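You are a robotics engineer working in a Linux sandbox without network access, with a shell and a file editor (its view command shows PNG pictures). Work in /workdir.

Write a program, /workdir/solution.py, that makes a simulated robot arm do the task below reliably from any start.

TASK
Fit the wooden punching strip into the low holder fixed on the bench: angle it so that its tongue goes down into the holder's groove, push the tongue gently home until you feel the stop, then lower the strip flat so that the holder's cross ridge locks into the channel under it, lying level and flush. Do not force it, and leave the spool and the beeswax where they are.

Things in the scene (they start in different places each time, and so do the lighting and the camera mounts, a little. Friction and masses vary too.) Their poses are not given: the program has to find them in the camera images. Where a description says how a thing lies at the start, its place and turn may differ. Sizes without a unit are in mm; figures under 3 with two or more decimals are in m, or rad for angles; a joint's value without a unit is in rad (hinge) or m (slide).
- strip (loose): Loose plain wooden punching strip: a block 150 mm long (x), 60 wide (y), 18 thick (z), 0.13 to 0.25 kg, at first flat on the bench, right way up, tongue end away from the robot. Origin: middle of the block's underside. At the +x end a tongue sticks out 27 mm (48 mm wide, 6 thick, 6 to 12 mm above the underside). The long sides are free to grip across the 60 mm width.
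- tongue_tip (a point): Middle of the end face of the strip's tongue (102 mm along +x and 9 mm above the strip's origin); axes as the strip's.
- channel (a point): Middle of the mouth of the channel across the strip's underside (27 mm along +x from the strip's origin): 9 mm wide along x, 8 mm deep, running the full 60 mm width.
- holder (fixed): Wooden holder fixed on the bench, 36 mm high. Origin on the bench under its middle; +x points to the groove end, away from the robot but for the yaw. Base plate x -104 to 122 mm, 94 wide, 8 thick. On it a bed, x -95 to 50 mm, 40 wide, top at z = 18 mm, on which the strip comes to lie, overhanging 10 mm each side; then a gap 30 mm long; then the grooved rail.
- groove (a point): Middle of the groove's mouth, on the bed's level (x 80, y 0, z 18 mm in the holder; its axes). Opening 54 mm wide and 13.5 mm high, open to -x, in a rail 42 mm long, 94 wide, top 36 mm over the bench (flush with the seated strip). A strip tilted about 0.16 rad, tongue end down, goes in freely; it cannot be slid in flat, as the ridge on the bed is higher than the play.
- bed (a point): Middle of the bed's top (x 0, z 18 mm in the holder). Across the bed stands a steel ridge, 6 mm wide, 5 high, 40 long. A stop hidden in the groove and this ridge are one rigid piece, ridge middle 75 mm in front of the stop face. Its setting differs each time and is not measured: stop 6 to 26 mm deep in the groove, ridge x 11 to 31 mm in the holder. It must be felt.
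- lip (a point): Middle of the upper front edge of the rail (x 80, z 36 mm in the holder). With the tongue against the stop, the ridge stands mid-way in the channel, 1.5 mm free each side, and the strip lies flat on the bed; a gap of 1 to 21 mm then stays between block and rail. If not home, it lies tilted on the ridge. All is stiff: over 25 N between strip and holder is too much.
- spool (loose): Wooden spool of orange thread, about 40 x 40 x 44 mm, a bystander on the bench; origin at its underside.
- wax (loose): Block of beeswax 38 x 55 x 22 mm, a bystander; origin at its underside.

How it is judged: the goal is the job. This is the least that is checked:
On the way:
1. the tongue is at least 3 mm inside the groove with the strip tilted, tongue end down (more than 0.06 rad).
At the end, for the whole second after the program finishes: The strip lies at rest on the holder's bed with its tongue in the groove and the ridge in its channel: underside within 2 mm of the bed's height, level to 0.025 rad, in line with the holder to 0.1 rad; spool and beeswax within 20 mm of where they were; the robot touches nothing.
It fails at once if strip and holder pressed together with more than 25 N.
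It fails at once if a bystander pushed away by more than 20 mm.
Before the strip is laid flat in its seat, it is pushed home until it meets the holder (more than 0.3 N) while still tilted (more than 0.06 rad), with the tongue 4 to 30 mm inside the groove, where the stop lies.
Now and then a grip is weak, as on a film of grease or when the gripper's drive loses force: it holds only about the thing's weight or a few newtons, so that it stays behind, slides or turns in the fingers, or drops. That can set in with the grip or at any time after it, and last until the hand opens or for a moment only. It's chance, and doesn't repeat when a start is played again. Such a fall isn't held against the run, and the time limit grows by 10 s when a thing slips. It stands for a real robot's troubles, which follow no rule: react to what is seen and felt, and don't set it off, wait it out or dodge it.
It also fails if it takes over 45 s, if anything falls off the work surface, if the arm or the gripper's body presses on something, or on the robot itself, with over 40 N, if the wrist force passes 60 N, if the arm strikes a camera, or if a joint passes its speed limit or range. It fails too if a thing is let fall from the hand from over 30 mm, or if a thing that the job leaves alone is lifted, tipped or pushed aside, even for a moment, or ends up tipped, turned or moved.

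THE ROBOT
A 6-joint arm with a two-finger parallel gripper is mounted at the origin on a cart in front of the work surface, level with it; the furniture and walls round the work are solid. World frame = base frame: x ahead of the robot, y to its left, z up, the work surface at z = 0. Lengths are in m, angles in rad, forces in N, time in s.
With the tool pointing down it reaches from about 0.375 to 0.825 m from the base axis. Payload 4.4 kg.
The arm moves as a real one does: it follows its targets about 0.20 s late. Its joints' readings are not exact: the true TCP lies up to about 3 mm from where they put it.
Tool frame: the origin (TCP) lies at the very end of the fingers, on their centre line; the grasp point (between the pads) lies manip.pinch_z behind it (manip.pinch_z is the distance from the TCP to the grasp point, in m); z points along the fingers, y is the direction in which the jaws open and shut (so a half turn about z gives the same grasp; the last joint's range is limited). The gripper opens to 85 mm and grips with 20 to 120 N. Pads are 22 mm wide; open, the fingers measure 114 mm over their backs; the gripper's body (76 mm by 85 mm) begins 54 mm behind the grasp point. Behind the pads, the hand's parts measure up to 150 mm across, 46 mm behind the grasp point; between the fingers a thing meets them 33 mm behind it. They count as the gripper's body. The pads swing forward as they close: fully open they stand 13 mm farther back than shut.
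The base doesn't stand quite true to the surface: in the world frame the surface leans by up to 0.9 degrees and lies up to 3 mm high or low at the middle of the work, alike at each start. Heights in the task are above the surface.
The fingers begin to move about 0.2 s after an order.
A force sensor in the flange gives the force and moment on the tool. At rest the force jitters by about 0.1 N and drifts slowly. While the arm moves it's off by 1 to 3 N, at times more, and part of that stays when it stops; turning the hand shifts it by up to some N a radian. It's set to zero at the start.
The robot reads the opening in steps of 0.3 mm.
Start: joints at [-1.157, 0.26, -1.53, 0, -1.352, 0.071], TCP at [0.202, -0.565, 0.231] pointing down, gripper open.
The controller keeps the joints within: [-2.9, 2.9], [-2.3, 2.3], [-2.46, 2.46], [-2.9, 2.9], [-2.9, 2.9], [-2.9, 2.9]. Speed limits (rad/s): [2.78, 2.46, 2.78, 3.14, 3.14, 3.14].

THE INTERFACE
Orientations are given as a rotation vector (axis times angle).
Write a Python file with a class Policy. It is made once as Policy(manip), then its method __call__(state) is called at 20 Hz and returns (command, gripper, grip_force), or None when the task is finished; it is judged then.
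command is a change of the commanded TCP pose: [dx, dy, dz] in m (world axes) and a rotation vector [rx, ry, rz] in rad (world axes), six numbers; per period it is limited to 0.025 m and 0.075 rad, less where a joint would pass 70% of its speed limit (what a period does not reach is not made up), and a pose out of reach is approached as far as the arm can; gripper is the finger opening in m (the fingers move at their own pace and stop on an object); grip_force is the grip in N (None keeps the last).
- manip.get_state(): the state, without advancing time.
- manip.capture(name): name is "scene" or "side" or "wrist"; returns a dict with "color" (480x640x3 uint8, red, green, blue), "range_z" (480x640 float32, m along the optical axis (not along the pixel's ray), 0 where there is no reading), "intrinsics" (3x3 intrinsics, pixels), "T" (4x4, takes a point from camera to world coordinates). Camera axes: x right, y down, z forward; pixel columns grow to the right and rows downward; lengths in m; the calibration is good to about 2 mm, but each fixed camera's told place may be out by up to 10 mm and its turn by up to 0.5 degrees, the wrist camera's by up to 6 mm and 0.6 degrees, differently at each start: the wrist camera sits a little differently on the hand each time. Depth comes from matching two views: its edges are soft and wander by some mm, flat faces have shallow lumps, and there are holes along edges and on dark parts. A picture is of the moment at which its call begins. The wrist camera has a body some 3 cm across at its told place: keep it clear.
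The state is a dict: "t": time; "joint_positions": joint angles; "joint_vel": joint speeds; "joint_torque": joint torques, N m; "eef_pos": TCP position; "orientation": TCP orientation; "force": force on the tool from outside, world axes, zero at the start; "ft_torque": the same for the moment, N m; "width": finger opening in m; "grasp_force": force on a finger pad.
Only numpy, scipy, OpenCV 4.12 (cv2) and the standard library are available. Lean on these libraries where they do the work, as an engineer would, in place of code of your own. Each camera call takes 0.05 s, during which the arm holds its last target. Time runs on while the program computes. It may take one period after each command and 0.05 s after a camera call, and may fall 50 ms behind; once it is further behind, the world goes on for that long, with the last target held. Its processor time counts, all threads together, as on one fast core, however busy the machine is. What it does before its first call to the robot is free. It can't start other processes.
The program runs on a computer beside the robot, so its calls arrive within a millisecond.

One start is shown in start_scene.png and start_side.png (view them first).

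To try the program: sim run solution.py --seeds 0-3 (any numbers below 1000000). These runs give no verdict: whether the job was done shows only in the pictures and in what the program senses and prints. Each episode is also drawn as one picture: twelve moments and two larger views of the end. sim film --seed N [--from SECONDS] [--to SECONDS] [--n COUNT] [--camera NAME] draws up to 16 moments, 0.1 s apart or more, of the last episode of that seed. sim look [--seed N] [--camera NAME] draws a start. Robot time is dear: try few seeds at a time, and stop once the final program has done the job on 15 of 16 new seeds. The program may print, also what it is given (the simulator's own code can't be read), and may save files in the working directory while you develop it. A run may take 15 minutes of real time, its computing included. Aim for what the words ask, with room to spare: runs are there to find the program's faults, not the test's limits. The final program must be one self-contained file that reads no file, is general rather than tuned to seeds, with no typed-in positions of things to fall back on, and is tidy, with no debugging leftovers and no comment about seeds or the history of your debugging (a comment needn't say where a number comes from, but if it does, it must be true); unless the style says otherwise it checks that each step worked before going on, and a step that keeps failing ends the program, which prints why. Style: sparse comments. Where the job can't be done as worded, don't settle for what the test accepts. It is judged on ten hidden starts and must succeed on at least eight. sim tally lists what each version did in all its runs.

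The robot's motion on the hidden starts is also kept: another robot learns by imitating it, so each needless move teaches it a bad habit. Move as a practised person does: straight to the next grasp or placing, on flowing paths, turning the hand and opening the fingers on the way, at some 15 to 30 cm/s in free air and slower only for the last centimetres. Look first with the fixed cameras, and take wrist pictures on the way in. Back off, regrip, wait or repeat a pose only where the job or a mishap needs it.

View /workdir/start_scene.png

View /workdir/start_side.png

```bash
cd /workdir; ls -la; sim --help; sim run --help; sim film --help; sim look --help; python3 -c "import numpy,scipy,cv2,sys;print(sys.version,numpy.__version__,scipy.__version__)"; nproc; python3 -c "import matplotlib"
```

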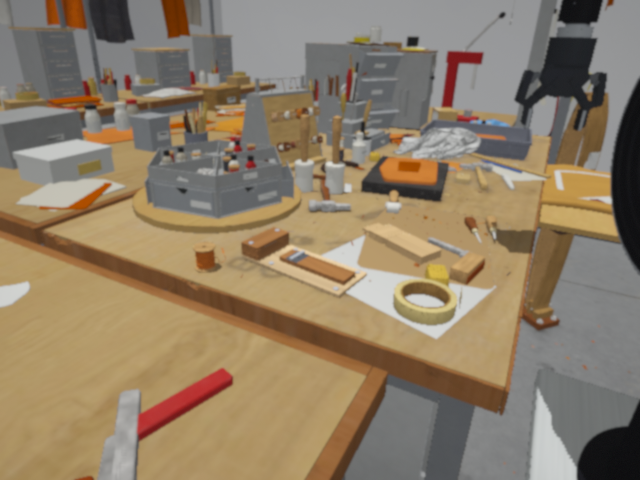

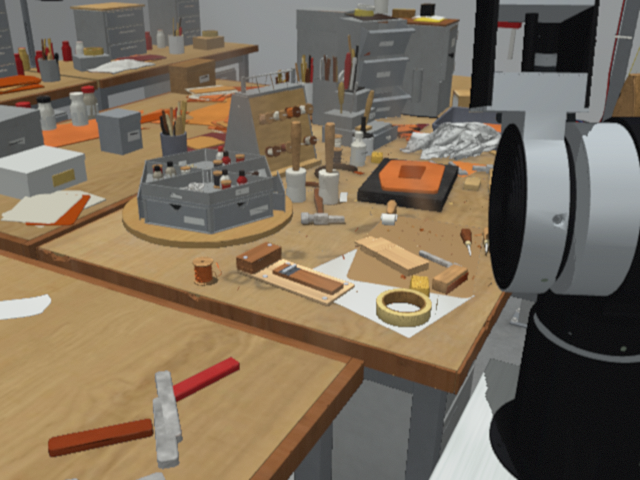

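```text
total 744
drwxr-xr-x  3 agent agent   4096 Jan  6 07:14 .
drwxr-xr-x 23 root  root    4096 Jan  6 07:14 ..
drwxr-xr-x  2 agent agent   4096 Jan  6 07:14 pics
-rw-r--r--  1 agent agent 323740 Jan  1  1970 start_scene.png
-rw-r--r--  1 agent agent 420866 Jan  1  1970 start_side.png
usage: sim [-h] {run,look,film,tally} ...

positional arguments:
  {run,look,film,tally}

options:
  -h, --help            show this help message and exit
usage: sim run [-h] [--seeds SEEDS] [--film] program

positional arguments:
  program

options:
  -h, --help     show this help message and exit
  --seeds SEEDS
  --film
usage: sim film [-h] [--seed SEED] [--from START] [--to STOP] [--n N]
                [--camera CAMERA]

options:
  -h, --help       show this help message and exit
  --seed SEED
  --from START
  --to STOP
  --n N
  --camera CAMERA
usage: sim look [-h] [--seed SEED] [--camera CAMERA]

options:
  -h, --help       show this help message and exit
  --seed SEED
  --camera CAMERA
3.13.15 (main, Aug  5 2026, 12:25:43) [GCC 15.3.0] 2.3.5 1.16.1
4
Traceback (most recent call last):
  File "<string>", line 1, in <module>
    import matplotlib
ModuleNotFoundError: No module named 'matplotlib'
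```

```bash
cd /workdir; mkdir -p data; cat > cap.py <<'E'
import numpy as np, pickle, os, time
class Policy:
    def __init__(s, m):
        s.m=m
    def __call__(s, st):
        d={n:s.m.capture(n) for n in ("scene","side","wrist")}
        d['st']=st
        k=len(os.listdir('/workdir/data'))
        print(st, s.m.pinch_z, [a for a in dir(s.m) if a[0]!='_'])
        for n in ("scene","side","wrist"): print(n,d[n]['T'].round(3),d[n]['intrinsics'])
        pickle.dump(d,open('/workdir/data/c%d_%d.pkl'%(k,os.getpid()),'wb'))
        return None
E
time sim run cap.py --seeds 0-5; ls data pics
```

```text
seed 0: ran (1.45 s)
  peaks (forces smoothed over 0.04 s; joint_speed as a share of its limit): {'wrist_N': 0.04, 'joint_speed': 0.0}
  printed:
    {'t': 0.0, 'joint_positions': array([-1.15681615e+00,  2.60498058e-01, -1.53043059e+00,  7.78088876e-05,
           -1.35169972e+00,  7.12766007e-02]), 'joint_vel': array([ 4.53027782e-04, -2.41065191e-04, -1.08314821e-03, -1.71230326e-04,
           -3.45015097e-04,  8.36609435e-05]), 'joint_torque': array([ 6.52770683e-01, -5.59979939e+01,  3.59887871e+01, -1.27541560e+00,
           -8.43514417e-03,  5.20809131e-03]), 'eef_pos': array([ 0.20154813, -0.56480142,  0.23073521]), 'orientation': array([-2.56728131e+00,  1.80966837e+00,  1.33116451e-03]), 'force': array([0., 0., 0.]), 'ft_torque': array([-4.15993141e-05, -5.85315640e-04,  3.54063518e-04]), 'grasp_force': 0.0, 'width': 0.08532400000000001} 0.0187 ['PlanningError', 'capture', 'get_state', 'pinch_z']
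    scene [[-0.895 -0.179  0.408  0.197]
     [-0.446  0.382 -0.809  0.371]
     [-0.011 -0.907 -0.422  0.405]
     [ 0.     0.     0.     1.   ]] [[434.5818882    0.         317.70841437]
     [  0.         434.5818882  232.30816693]
     [  0.           0.           1.        ]]
    side [[-0.881 -0.199  0.43  -0.021]
     [-0.474  0.371 -0.798  0.763]
     [-0.001 -0.907 -0.421  0.61 ]
     [ 0.     0.     0.     1.   ]] [[655.42397592   0.         311.37413911]
     [  0.         655.42397592 248.99203588]
     [  0.           0.           1.        ]]
    wrist [[-0.942 -0.323 -0.087  0.213]
     [-0.334  0.909  0.247 -0.632]
     [-0.     0.262 -0.965  0.374]
     [ 0.     0.     0.     1.   ]] [[495.12049921   0.         317.12809801]
     [  0.         495.12049921 246.40963198]
     [  0.           0.           1.        ]]
seed 1: ran (1.45 s)
  peaks (forces smoothed over 0.04 s; joint_speed as a share of its limit): {'wrist_N': 0.04, 'joint_speed': 0.0}
  printed:
    {'t': 0.0, 'joint_positions': array([-1.15680520e+00,  2.60508088e-01, -1.53044585e+00,  6.69147409e-05,
           -1.35169663e+00,  7.13055498e-02]), 'joint_vel': array([-0.00017239,  0.00019981, -0.00094976,  0.00016754,  0.00139533,
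            0.0008728 ]), 'joint_torque': array([ 6.55614732e-01, -5.60151918e+01,  3.59952782e+01, -1.27346791e+00,
            6.05749691e-03,  1.21752337e-02]), 'eef_pos': array([ 0.20154788, -0.56479423,  0.23072223]), 'orientation': array([-2.56726524e+00,  1.80968707e+00,  1.36966368e-03]), 'force': array([0., 0., 0.]), 'ft_torque': array([0.00678414, 0.0045225 , 0.00255634]), 'grasp_force': 0.0, 'width': 0.08532400000000001} 0.0187 ['PlanningError', 'capture', 'get_state', 'pinch_z']
    scene [[-0.872 -0.215  0.441  0.214]
     [-0.49   0.371 -0.789  0.39 ]
     [ 0.006 -0.903 -0.429  0.404]
     [ 0.     0.     0.     1.   ]] [[434.5818882    0.         317.70841437]
     [  0.         434.5818882  232.30816693]
     [  0.           0.           1.        ]]
    side [[-0.889 -0.205  0.409 -0.003]
     [-0.457  0.387 -0.801  0.768]
     [ 0.006 -0.899 -0.438  0.633]
     [ 0.     0.     0.     1.   ]] [[655.42397592   0.         311.37413911]
     [  0.         655.42397592 248.99203588]
     [  0.           0.           1.        ]]
    wrist [[-0.942 -0.323 -0.087  0.213]
     [-0.334  0.909  0.247 -0.632]
     [-0.     0.262 -0.965  0.374]
     [ 0.     0.     0.     1.   ]] [[495.12049921   0.         317.12809801]
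     [  0.         495.12049921 246.40963198]
     [  0.           0.           1.        ]]
seed 2: ran (1.45 s)
  peaks (forces smoothed over 0.04 s; joint_speed as a share of its limit): {'wrist_N': 0.04, 'joint_speed': 0.0}
  printed:
    {'t': 0.0, 'joint_positions': array([-1.15679047e+00,  2.60508463e-01, -1.53043881e+00,  7.67882743e-05,
           -1.35170854e+00,  7.13143303e-02]), 'joint_vel': array([-0.00028517, -0.00036485,  0.00039768,  0.00053149,  0.0009571 ,
           -0.00058135]), 'joint_torque': array([ 6.52817797e-01, -5.60267525e+01,  3.59882745e+01, -1.27567705e+00,
           -7.24510392e-03, -9.48516887e-03]), 'eef_pos': array([ 0.20155895, -0.56478877,  0.23072493]), 'orientation': array([-2.56725973e+00,  1.80967588e+00,  1.36890345e-03]), 'force': array([0., 0., 0.]), 'ft_torque': array([-0.00010414,  0.00098559,  0.00074323]), 'grasp_force': 0.0, 'width': 0.08532400000000001} 0.0187 ['PlanningError', 'capture', 'get_state', 'pinch_z']
    scene [[-0.879 -0.217  0.425  0.191]
     [-0.477  0.376 -0.794  0.374]
     [ 0.013 -0.901 -0.434  0.41 ]
     [ 0.     0.     0.     1.   ]] [[434.5818882    0.         317.70841437]
     [  0.         434.5818882  232.30816693]
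     [  0.           0.           1.        ]]
    side [[-0.877 -0.195  0.439  0.004]
     [-0.48   0.384 -0.789  0.765]
     [-0.015 -0.902 -0.43   0.629]
     [ 0.     0.     0.     1.   ]] [[655.42397592   0.         311.37413911]
     [  0.         655.42397592 248.99203588]
     [  0.           0.           1.        ]]
    wrist [[-0.942 -0.323 -0.087  0.213]
     [-0.334  0.909  0.247 -0.632]
     [-0.     0.262 -0.965  0.374]
     [ 0.     0.     0.     1.   ]] [[495.12049921   0.         317.12809801]
     [  0.         495.12049921 246.40963198]
     [  0.           0.           1.        ]]
seed 3: ran (1.45 s)
  peaks (forces smoothed over 0.04 s; joint_speed as a share of its limit): {'wrist_N': 0.04, 'joint_speed': 0.0}
  printed:
    {'t': 0.0, 'joint_positions': array([-1.15680109e+00,  2.60506493e-01, -1.53044974e+00,  7.55444982e-05,
           -1.35168190e+00,  7.12997829e-02]), 'joint_vel': array([-4.34116723e-04,  4.92261925e-04, -7.84746255e-05,  7.11520315e-04,
            2.30430441e-04, -3.68968077e-04]), 'joint_torque': array([ 6.41840925e-01, -5.60461755e+01,  3.59853199e+01, -1.26096324e+00,
           -1.05624577e-03, -1.91871907e-03]), 'eef_pos': array([ 0.20155446, -0.56479544,  0.23072069]), 'orientation': array([-2.56727184e+00,  1.80967635e+00,  1.34611130e-03]), 'force': array([0., 0., 0.]), 'ft_torque': array([-0.00534078,  0.00083651,  0.00407141]), 'grasp_force': 0.0, 'width': 0.08532400000000001} 0.0187 ['PlanningError', 'capture', 'get_state', 'pinch_z']
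    scene [[-0.872 -0.232  0.43   0.202]
     [-0.488  0.355 -0.798  0.386]
     [ 0.032 -0.906 -0.423  0.415]
     [ 0.     0.     0.     1.   ]] [[434.5818882    0.         317.70841437]
     [  0.         434.5818882  232.30816693]
     [  0.           0.           1.        ]]
    side [[-0.862 -0.249  0.442 -0.021]
     [-0.505  0.355 -0.787  0.765]
     [ 0.039 -0.901 -0.432  0.627]
     [ 0.     0.     0.     1.   ]] [[655.42397592   0.         311.37413911]
     [  0.         655.42397592 248.99203588]
     [  0.           0.           1.        ]]
    wrist [[-0.942 -0.323 -0.087  0.213]
     [-0.334  0.909  0.247 -0.632]
     [-0.     0.262 -0.965  0.374]
     [ 0.     0.     0.     1.   ]] [[495.12049921   0.         317.12809801]
     [  0.         495.12049921 246.40963198]
     [  0.           0.           1.        ]]
seed 4: ran (1.45 s)
  peaks (forces smoothed over 0.04 s; joint_speed as a share of its limit): {'wrist_N': 0.04, 'joint_speed': 0.0}
  printed:
    {'t': 0.0, 'joint_positions': array([-1.15680262e+00,  2.60508549e-01, -1.53044190e+00,  8.43202784e-05,
           -1.35169435e+00,  7.12990369e-02]), 'joint_vel': array([-9.80743134e-05,  2.54546027e-04, -4.34697157e-04, -1.98522840e-04,
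           -8.33258149e-06,  2.98794759e-04]), 'joint_torque': array([ 6.50530578e-01, -5.60369283e+01,  3.59852611e+01, -1.27047612e+00,
           -1.89740703e-02, -7.21480154e-03]), 'eef_pos': array([ 0.20155599, -0.56479343,  0.23072285]), 'orientation': array([-2.56726059e+00,  1.80967361e+00,  1.34811596e-03]), 'force': array([0., 0., 0.]), 'ft_torque': array([ 0.00094741, -0.00177198,  0.00829198]), 'grasp_force': 0.0, 'width': 0.08532400000000001} 0.0187 ['PlanningError', 'capture', 'get_state', 'pinch_z']
    scene [[-0.879 -0.227  0.42   0.208]
     [-0.476  0.379 -0.793  0.396]
     [ 0.021 -0.897 -0.441  0.429]
     [ 0.     0.     0.     1.   ]] [[434.5818882    0.         317.70841437]
     [  0.         434.5818882  232.30816693]
     [  0.           0.           1.        ]]
    side [[-0.869 -0.239  0.434 -0.014]
     [-0.494  0.353 -0.794  0.768]
     [ 0.036 -0.905 -0.425  0.634]
     [ 0.     0.     0.     1.   ]] [[655.42397592   0.         311.37413911]
     [  0.         655.42397592 248.99203588]
     [  0.           0.           1.        ]]
    wrist [[-0.942 -0.323 -0.087  0.213]
     [-0.334  0.909  0.247 -0.632]
     [-0.     0.262 -0.965  0.374]
     [ 0.     0.     0.     1.   ]] [[495.12049921   0.         317.12809801]
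     [  0.         495.12049921 246.40963198]
     [  0.           0.           1.        ]]
seed 5: ran (1.45 s)
  peaks (forces smoothed over 0.04 s; joint_speed as a share of its limit): {'wrist_N': 0.04, 'joint_speed': 0.0}
  printed:
    {'t': 0.0, 'joint_positions': array([-1.15680026e+00,  2.60496944e-01, -1.53044475e+00,  5.88541865e-05,
           -1.35169227e+00,  7.12852848e-02]), 'joint_vel': array([ 2.46525245e-04,  9.94874579e-04, -6.18373963e-04, -6.02039143e-04,
            6.87835284e-04,  6.94409706e-05]), 'joint_torque': array([ 6.51827847e-01, -5.60609655e+01,  3.59721249e+01, -1.26443127e+00,
           -2.24940862e-02,  6.06793634e-03]), 'eef_pos': array([ 0.20154945, -0.5647976 ,  0.23072995]), 'orientation': array([-2.56730215e+00,  1.80966128e+00,  1.35370968e-03]), 'force': array([0., 0., 0.]), 'ft_torque': array([-0.00798013, -0.0028067 , -0.00068082]), 'grasp_force': 0.0, 'width': 0.08532400000000001} 0.0187 ['PlanningError', 'capture', 'get_state', 'pinch_z']
    scene [[-0.87  -0.194  0.454  0.205]
     [-0.494  0.338 -0.801  0.401]
     [ 0.002 -0.921 -0.39   0.405]
     [ 0.     0.     0.     1.   ]] [[434.5818882    0.         317.70841437]
     [  0.         434.5818882  232.30816693]
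     [  0.           0.           1.        ]]
    side [[-0.884 -0.197  0.423  0.006]
     [-0.466  0.393 -0.792  0.757]
     [-0.01  -0.898 -0.44   0.621]
     [ 0.     0.     0.     1.   ]] [[655.42397592   0.         311.37413911]
     [  0.         655.42397592 248.99203588]
     [  0.           0.           1.        ]]
    wrist [[-0.942 -0.323 -0.087  0.213]
     [-0.334  0.909  0.247 -0.632]
     [-0.     0.262 -0.965  0.374]
     [ 0.     0.     0.     1.   ]] [[495.12049921   0.         317.12809801]
     [  0.         495.12049921 246.40963198]
     [  0.           0.           1.        ]]
6 run
data:
c0_884.pkl
c1_882.pkl
c2_883.pkl
c3_887.pkl
c4_920.pkl
c5_918.pkl

pics:

real	0m50.408s
user	0m0.070s
sys	0m0.029s
```

```bash
cd /workdir; cat > viz.py <<'E'
import numpy as np,cv2,pickle,glob
def cloud(c):
    K=c['intrinsics'];z=c['range_z'];v,u=np.mgrid[:480,:640]
    p=np.stack([(u-K[0,2])/K[0,0]*z,(v-K[1,2])/K[1,1]*z,z],-1)
    return p@c['T'][:3,:3].T+c['T'][:3,3], z>0
def top(c,x0=.3,x1=.9,y0=-.4,y1=.3,r=.002):
    P,ok=cloud(c);P=P[ok];col=c['color'][ok]
    o=np.argsort(P[:,2]);P=P[o];col=col[o]
    i=((x1-P[:,0])/r).astype(int);j=((y1-P[:,1])/r).astype(int)
    H=int((x1-x0)/r);W=int((y1-y0)/r)
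    m=(i>=0)&(i<H)&(j>=0)&(j<W)&(P[:,2]<.2)
    im=np.zeros((H,W,3),np.uint8);h=np.zeros((H,W,3),np.uint8)
    cm=cv2.applyColorMap(np.clip((P[m,2]+.01)/.06*255,0,255).astype(np.uint8)[:,None],cv2.COLORMAP_JET)[:,0]
    for a,b,cc,k in zip(i[m],j[m],col[m],cm):
        im[a:a+2,b:b+2]=cc[::-1];h[a:a+2,b:b+2]=k
    return im,h
if __name__=='__main__':
    rows=[];cr=[]
    for f in sorted(glob.glob('data/c*.pkl')):
        d=pickle.load(open(f,'rb'))
        rows.append(np.hstack(top(d['scene'])+top(d['side'])))
        cr.append(cv2.resize(d['side']['color'][170:370,160:520,::-1],None,fx=2,fy=2))
    cv2.imwrite('pics/top.png',np.vstack(rows))
    cv2.imwrite('pics/crop.png',np.vstack([np.hstack(cr[i:i+2]) for i in (0,2,4)]))
E
python3 viz.py
```

View /workdir/pics/top.png

View /workdir/pics/crop.png

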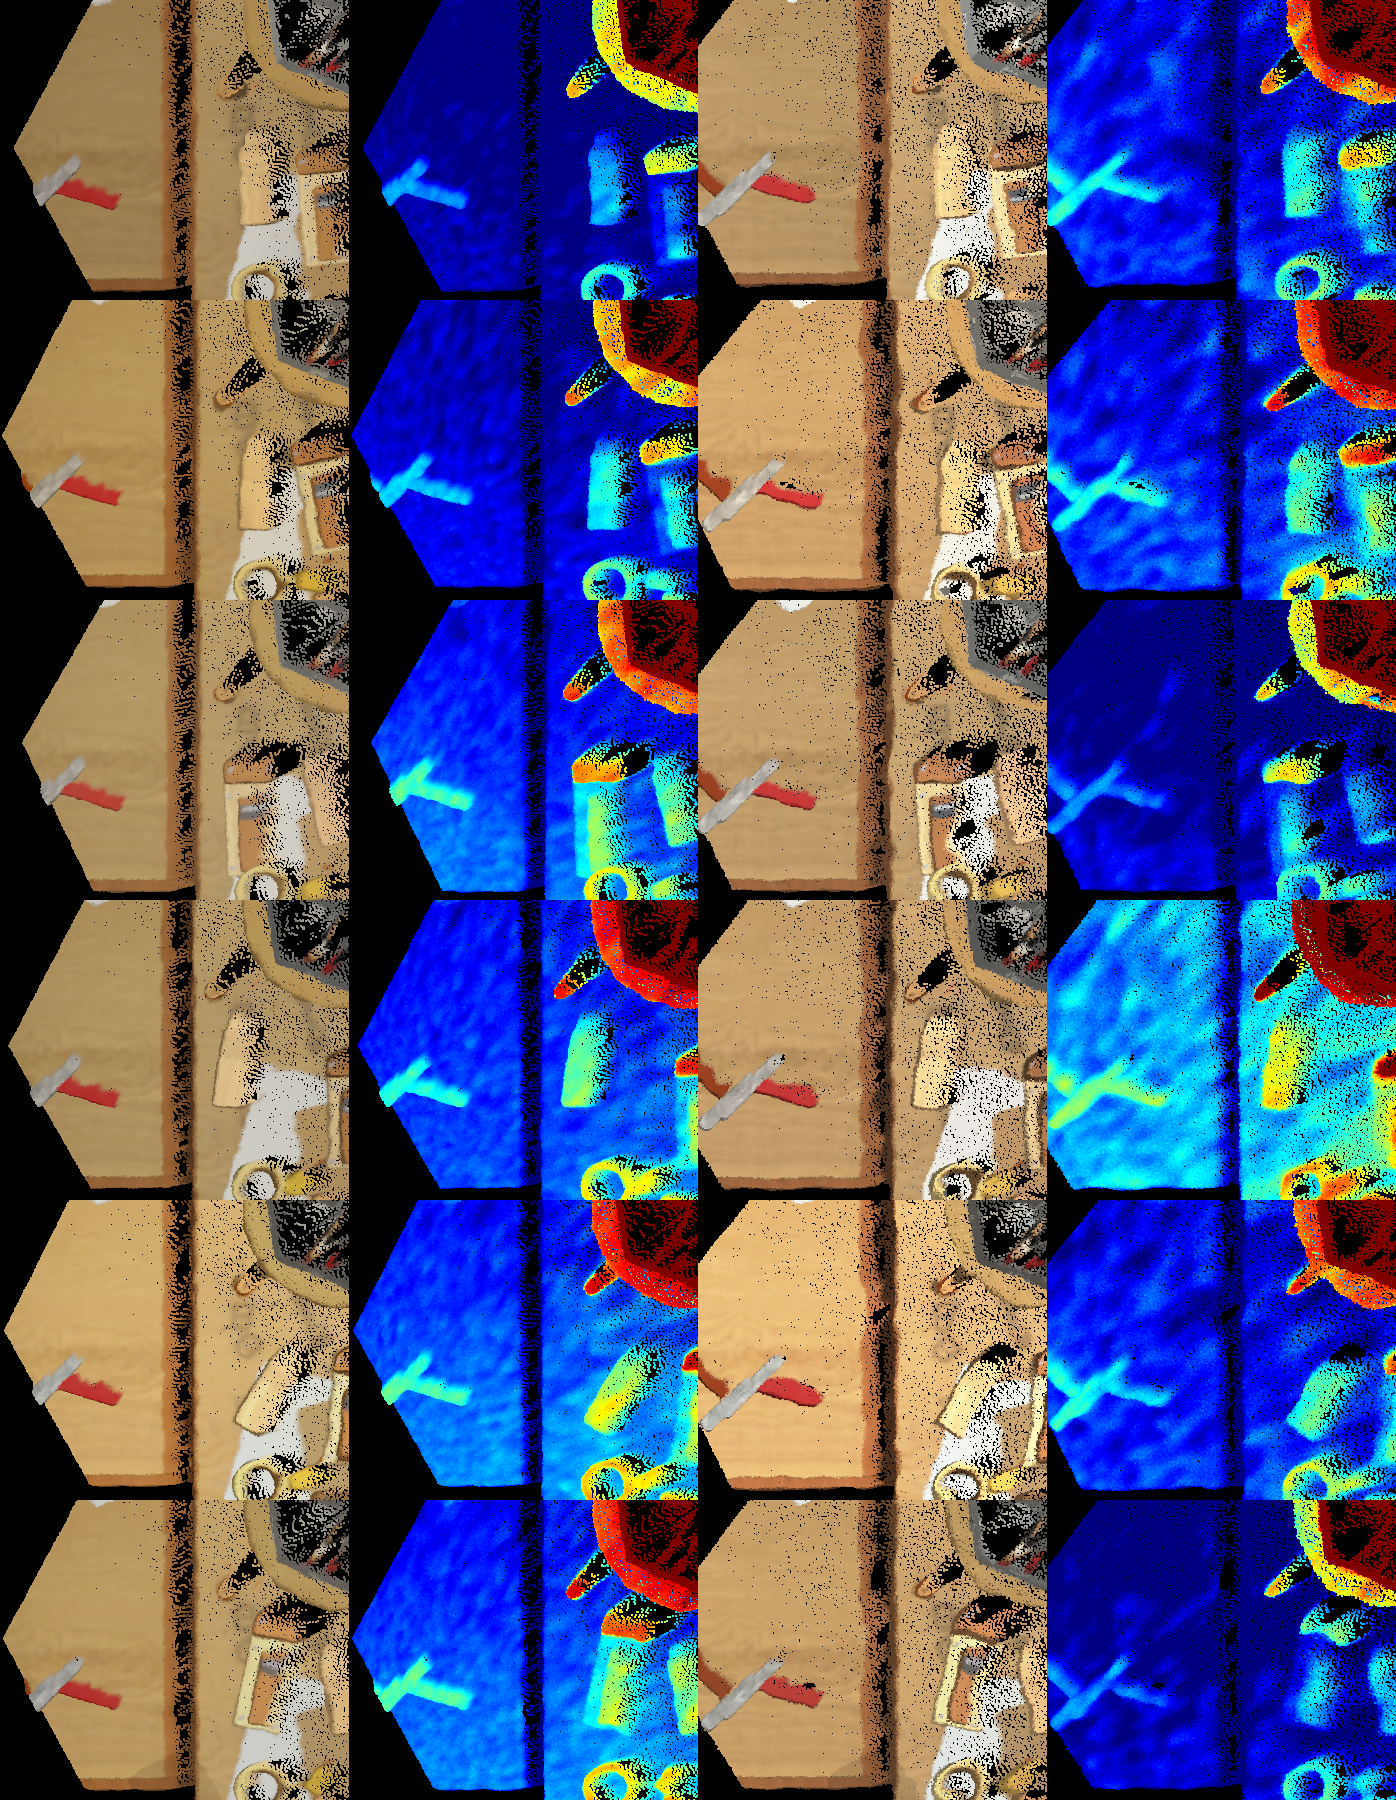

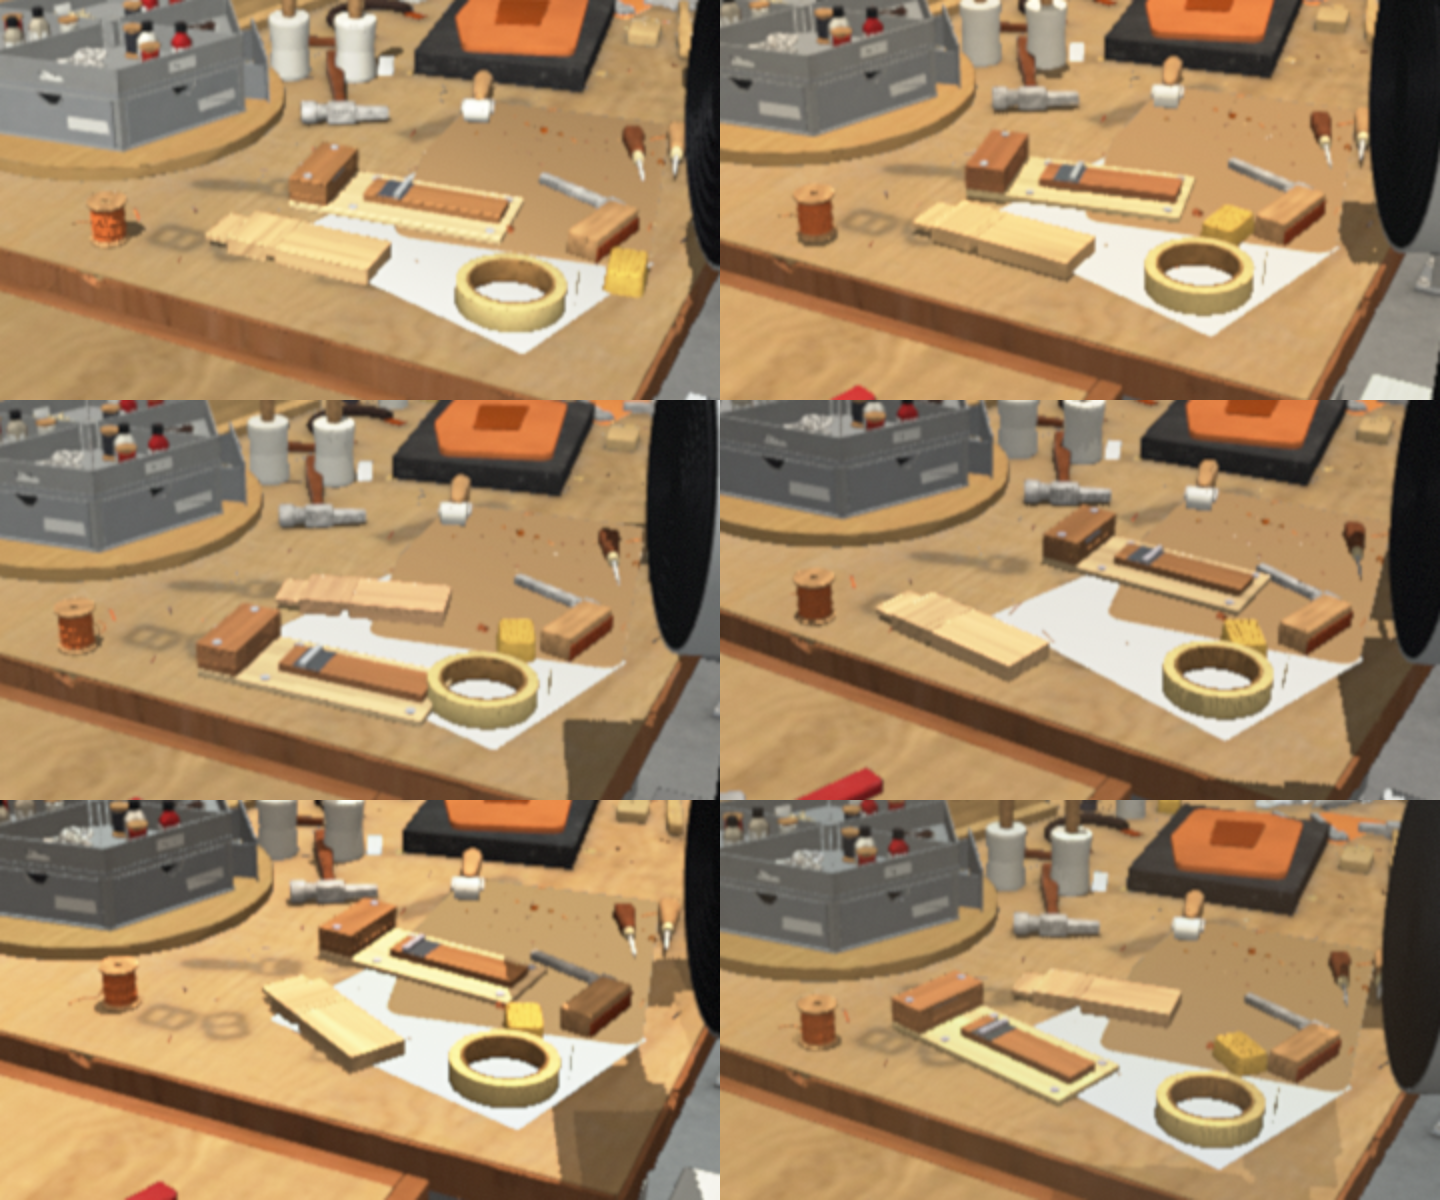

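```bash
cd /workdir; cat > viz2.py <<'E'
from viz import *
def plane(P):
    m=(P[:,0]>.3)&(P[:,0]<.8)&(P[:,1]>-.55)&(P[:,1]<-.1)&(abs(P[:,2])<.03)
    Q=P[m];A=np.c_[Q[:,:2],np.ones(len(Q))];k=np.ones(len(Q),bool)
    for t in (.01,.006,.004,.003,.003):
        c=np.linalg.lstsq(A[k],Q[k,2],rcond=None)[0];k=abs(A@c-Q[:,2])<t
    return c
rows=[]
for f in sorted(glob.glob('data/c*.pkl')):
    d=pickle.load(open(f,'rb'));r=[]
    for n in('scene','side'):
        c=d[n];P,ok=cloud(c);pl=plane(P[ok]);print(f,n,pl.round(4),(pl@[.55,-.3,1]).round(4))
        S=np.eye(4);S[2]=[-pl[0],-pl[1],1,-pl[2]];c=dict(c,T=S@c['T'])
        r+=top(c,.25,.85,-.65,-.0,.002)
    rows.append(np.hstack(r))
cv2.imwrite('pics/top.png',np.vstack(rows))
E
python3 viz2.py
```

View /workdir/pics/top.png

```text
data/c0_884.pkl scene [-0.0102 -0.0015 -0.0057] -0.0109
data/c0_884.pkl side [-0.0146 -0.0058  0.0036] -0.0027
data/c1_882.pkl scene [-0.0115 -0.0028 -0.0008] -0.0063
data/c1_882.pkl side [-0.0164 -0.021   0.0051] 0.0024
data/c2_883.pkl scene [-0.0171  0.0014  0.0095] -0.0003
data/c2_883.pkl side [-0.0317  0.0129  0.0139] -0.0074
data/c3_887.pkl scene [-0.0103 -0.0107  0.0046] 0.0021
data/c3_887.pkl side [-0.0076 -0.0205  0.0112] 0.0132
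data/c4_920.pkl scene [-0.0143 -0.0118  0.01  ] 0.0057
data/c4_920.pkl side [-0.017  -0.0081  0.0058] -0.0012
data/c5_918.pkl scene [-0.0158 -0.0078  0.0102] 0.0038
data/c5_918.pkl side [-0.0093 -0.0047 -0.0041] -0.0078
```

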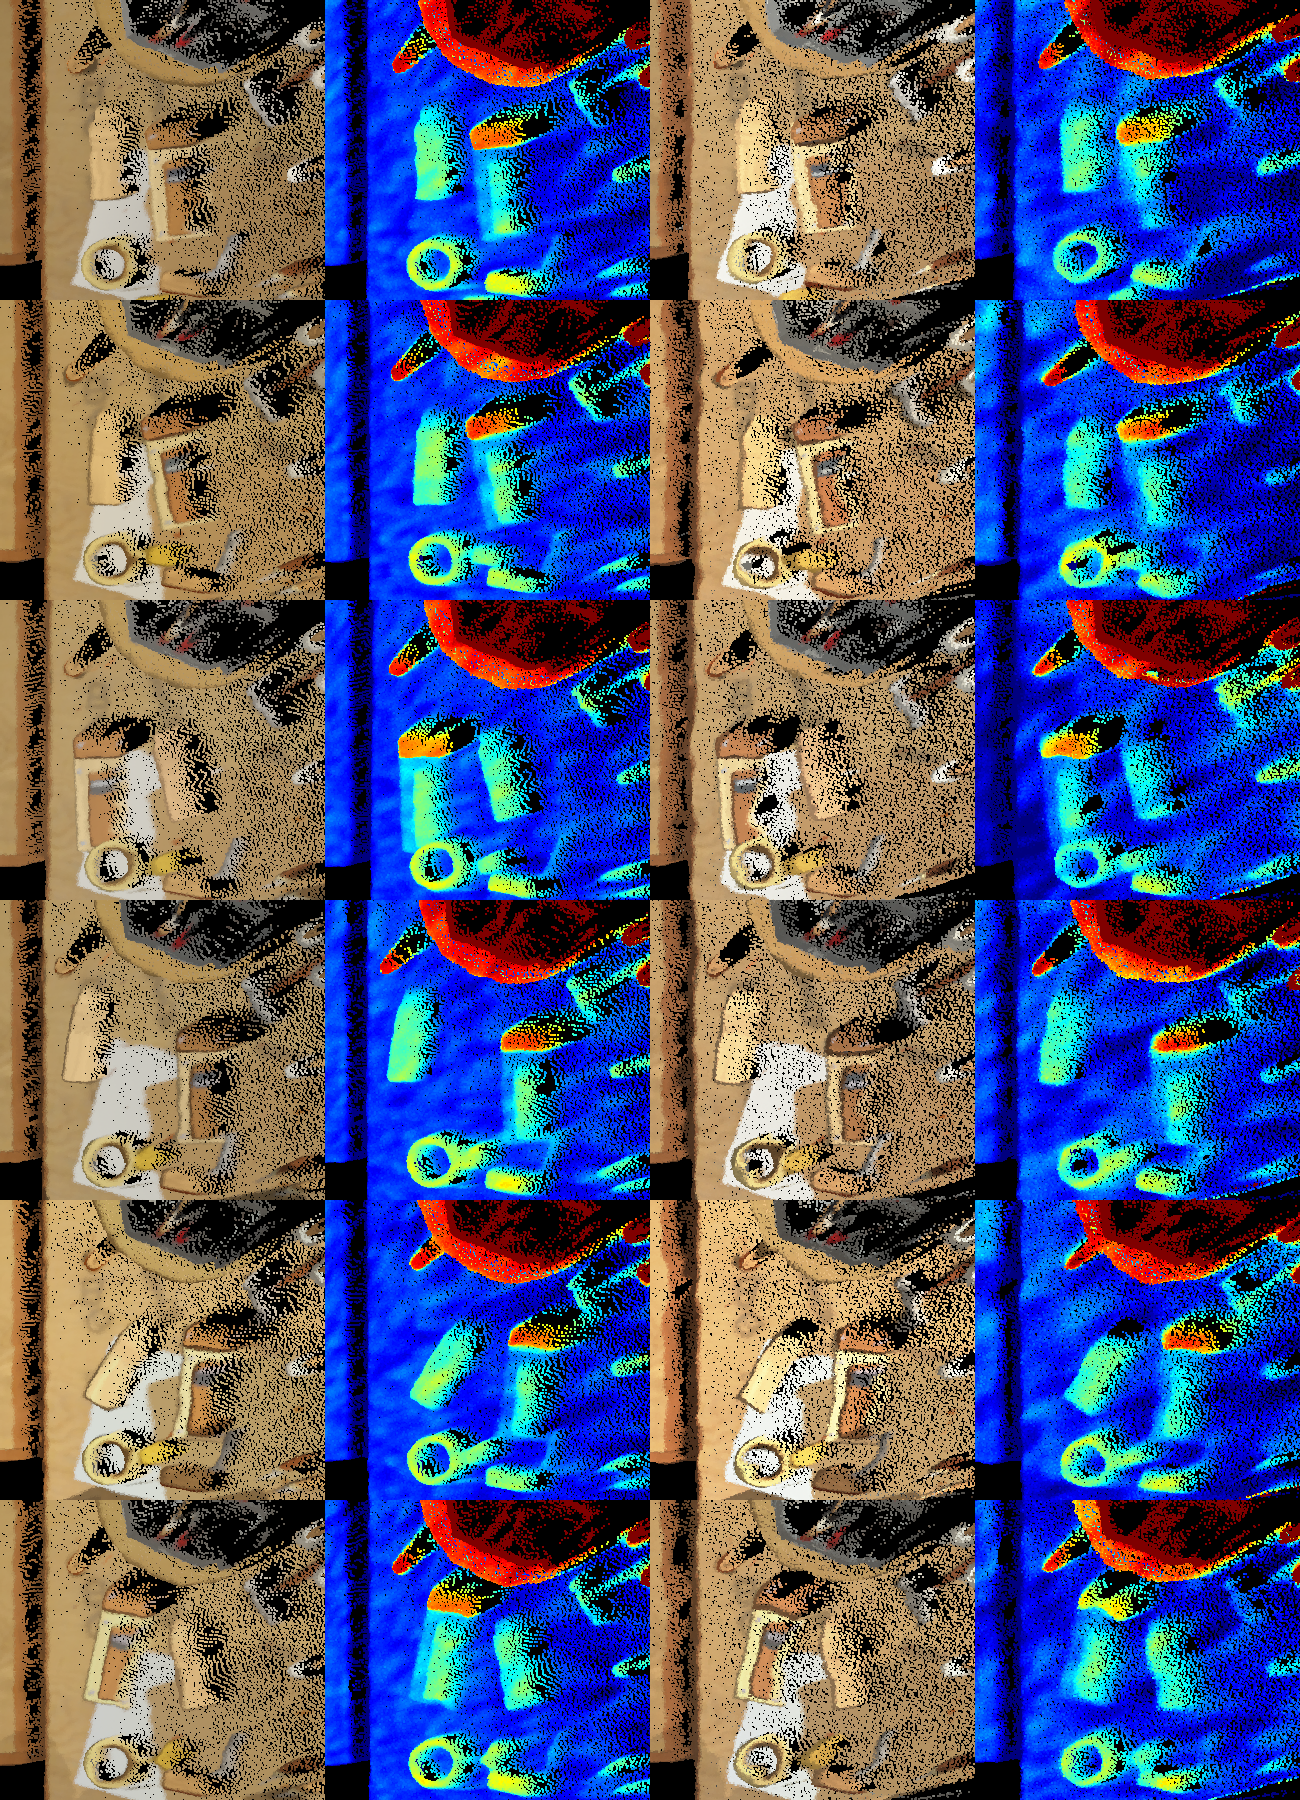

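```bash
cd /workdir; cat > coarse.py <<'E'
import numpy as np, cv2
from scipy.spatial.transform import Rotation as Rot
cv2.setNumThreads(1)
STRIP=[(-.075,.075,.030,0,.018),(.075,.102,.024,.006,.012)]
HOLDER=[(-.104,.122,.047,0,.008),(-.095,.050,.020,.008,.018),(.080,.122,.047,.008,.036)]
CELL=.004
def cloud(c,step=1):
    K=c['intrinsics'];z=c['range_z'][::step,::step];v,u=np.mgrid[:480:step,:640:step]
    ok=z>0;z=z[ok]
    p=np.stack([(u[ok]-K[0,2])/K[0,0]*z,(v[ok]-K[1,2])/K[1,1]*z,z],-1)
    return p@c['T'][:3,:3].T+c['T'][:3,3]
def bench_plane(P):
    P=P[abs(P[:,2])<.035];A=np.c_[P[:,:2],np.ones(len(P))]
    c=np.array([0,0,np.percentile(P[:,2],35)])
    for t in (.012,.008,.005,.004,.003,.003):
        k=abs(A@c-P[:,2])<t;c=np.linalg.lstsq(A[k],P[k,2],rcond=None)[0]
    return c
LO=np.array([.25,-.65]);SH=(160,200)
def hmap(cs):
    s=np.zeros(SH);w=np.zeros(SH);pls=[]
    for c in cs:
        P=cloud(c);ij=((P[:,:2]-LO)/CELL).astype(int)
        m=(P[:,:2]>LO).all(1)&(ij<SH).all(1)&(P[:,2]<.15);P=P[m];ij=ij[m]
        pl=bench_plane(P[::7]);pls.append(pl)
        h=np.clip(P[:,2]-P[:,:2]@pl[:2]-pl[2],-.01,.05)
        k=ij[:,0]*SH[1]+ij[:,1];n=np.bincount(k,minlength=s.size).reshape(SH)
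        s+=np.bincount(k,h,s.size).reshape(SH)/np.maximum(n,1)*np.minimum(n,2);w+=np.minimum(n,2)
    return (s/np.maximum(w,1)).astype('f4'),(w/w.max()).astype('f4'),np.mean(pls,0)
def match(h,w,boxes,yaws,margin=.016):
    n=38;g=np.arange(-n,n+1)*CELL;X,Y=np.meshgrid(g,g,indexing='ij');best=(9,)
    for a in yaws:
        x=X*np.cos(a)+Y*np.sin(a);y=Y*np.cos(a)-X*np.sin(a)
        t=np.zeros(X.shape,'f4');m=t.copy()
        for x0,x1,hy,_,z in boxes:
            t[(x>x0)&(x<x1)&(abs(y)<hy)]=z
            m[(x>x0-margin)&(x<x1+margin)&(abs(y)<hy+margin)]=1
        t=cv2.GaussianBlur(t,(0,0),1.2)*m
        f=lambda i,k:cv2.filter2D(i,-1,k,borderType=cv2.BORDER_CONSTANT)
        W=f(w,m);e=(f(w*h*h,m)-2*f(w*h,t)+f(w,t*t))/np.maximum(W,1)
        e[W<.3*m.sum()]=9
        i=np.unravel_index(e.argmin(),e.shape)
        if e[i]<best[0]:best=(e[i],*(LO+(np.array(i)+.5)*CELL),a)
    return np.sqrt(max(best[0],0)),*best[1:]
if __name__=='__main__':
    import glob,pickle,time
    for f in sorted(glob.glob('data/c*.pkl')):
        d=pickle.load(open(f,'rb'));t=time.time()
        h,w,pl=hmap([d['scene'],d['side']]);ys=np.arange(-.8,.81,.1)
        print(f,np.round(match(h,w,HOLDER,ys),4),np.round(match(h,w,STRIP,ys),4),time.time()-t)
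E
OMP_NUM_THREADS=1 python3 coarse.py
```

```text
data/c0_884.pkl [ 0.0047  0.484  -0.352   0.1   ] [ 0.0031  0.536  -0.212  -0.    ] 2.4638328552246094
data/c1_882.pkl [ 0.0037  0.5    -0.356   0.2   ] [ 0.0029  0.516  -0.216  -0.    ] 1.6798501014709473
data/c2_883.pkl [ 0.0058  0.46   -0.204   0.1   ] [ 0.0035  0.488  -0.352   0.3   ] 1.6737065315246582
data/c3_887.pkl [ 0.0044  0.468  -0.404  -0.    ] [ 0.003  0.564 -0.168 -0.2  ] 1.7092299461364746
data/c4_920.pkl [ 0.0042  0.476  -0.412  -0.1   ] [ 0.0035  0.504  -0.24   -0.6   ] 2.433061361312866
data/c5_918.pkl [ 0.0037  0.552  -0.24   -0.2   ] [ 0.0037  0.512  -0.388   0.2   ] 2.433311939239502
```

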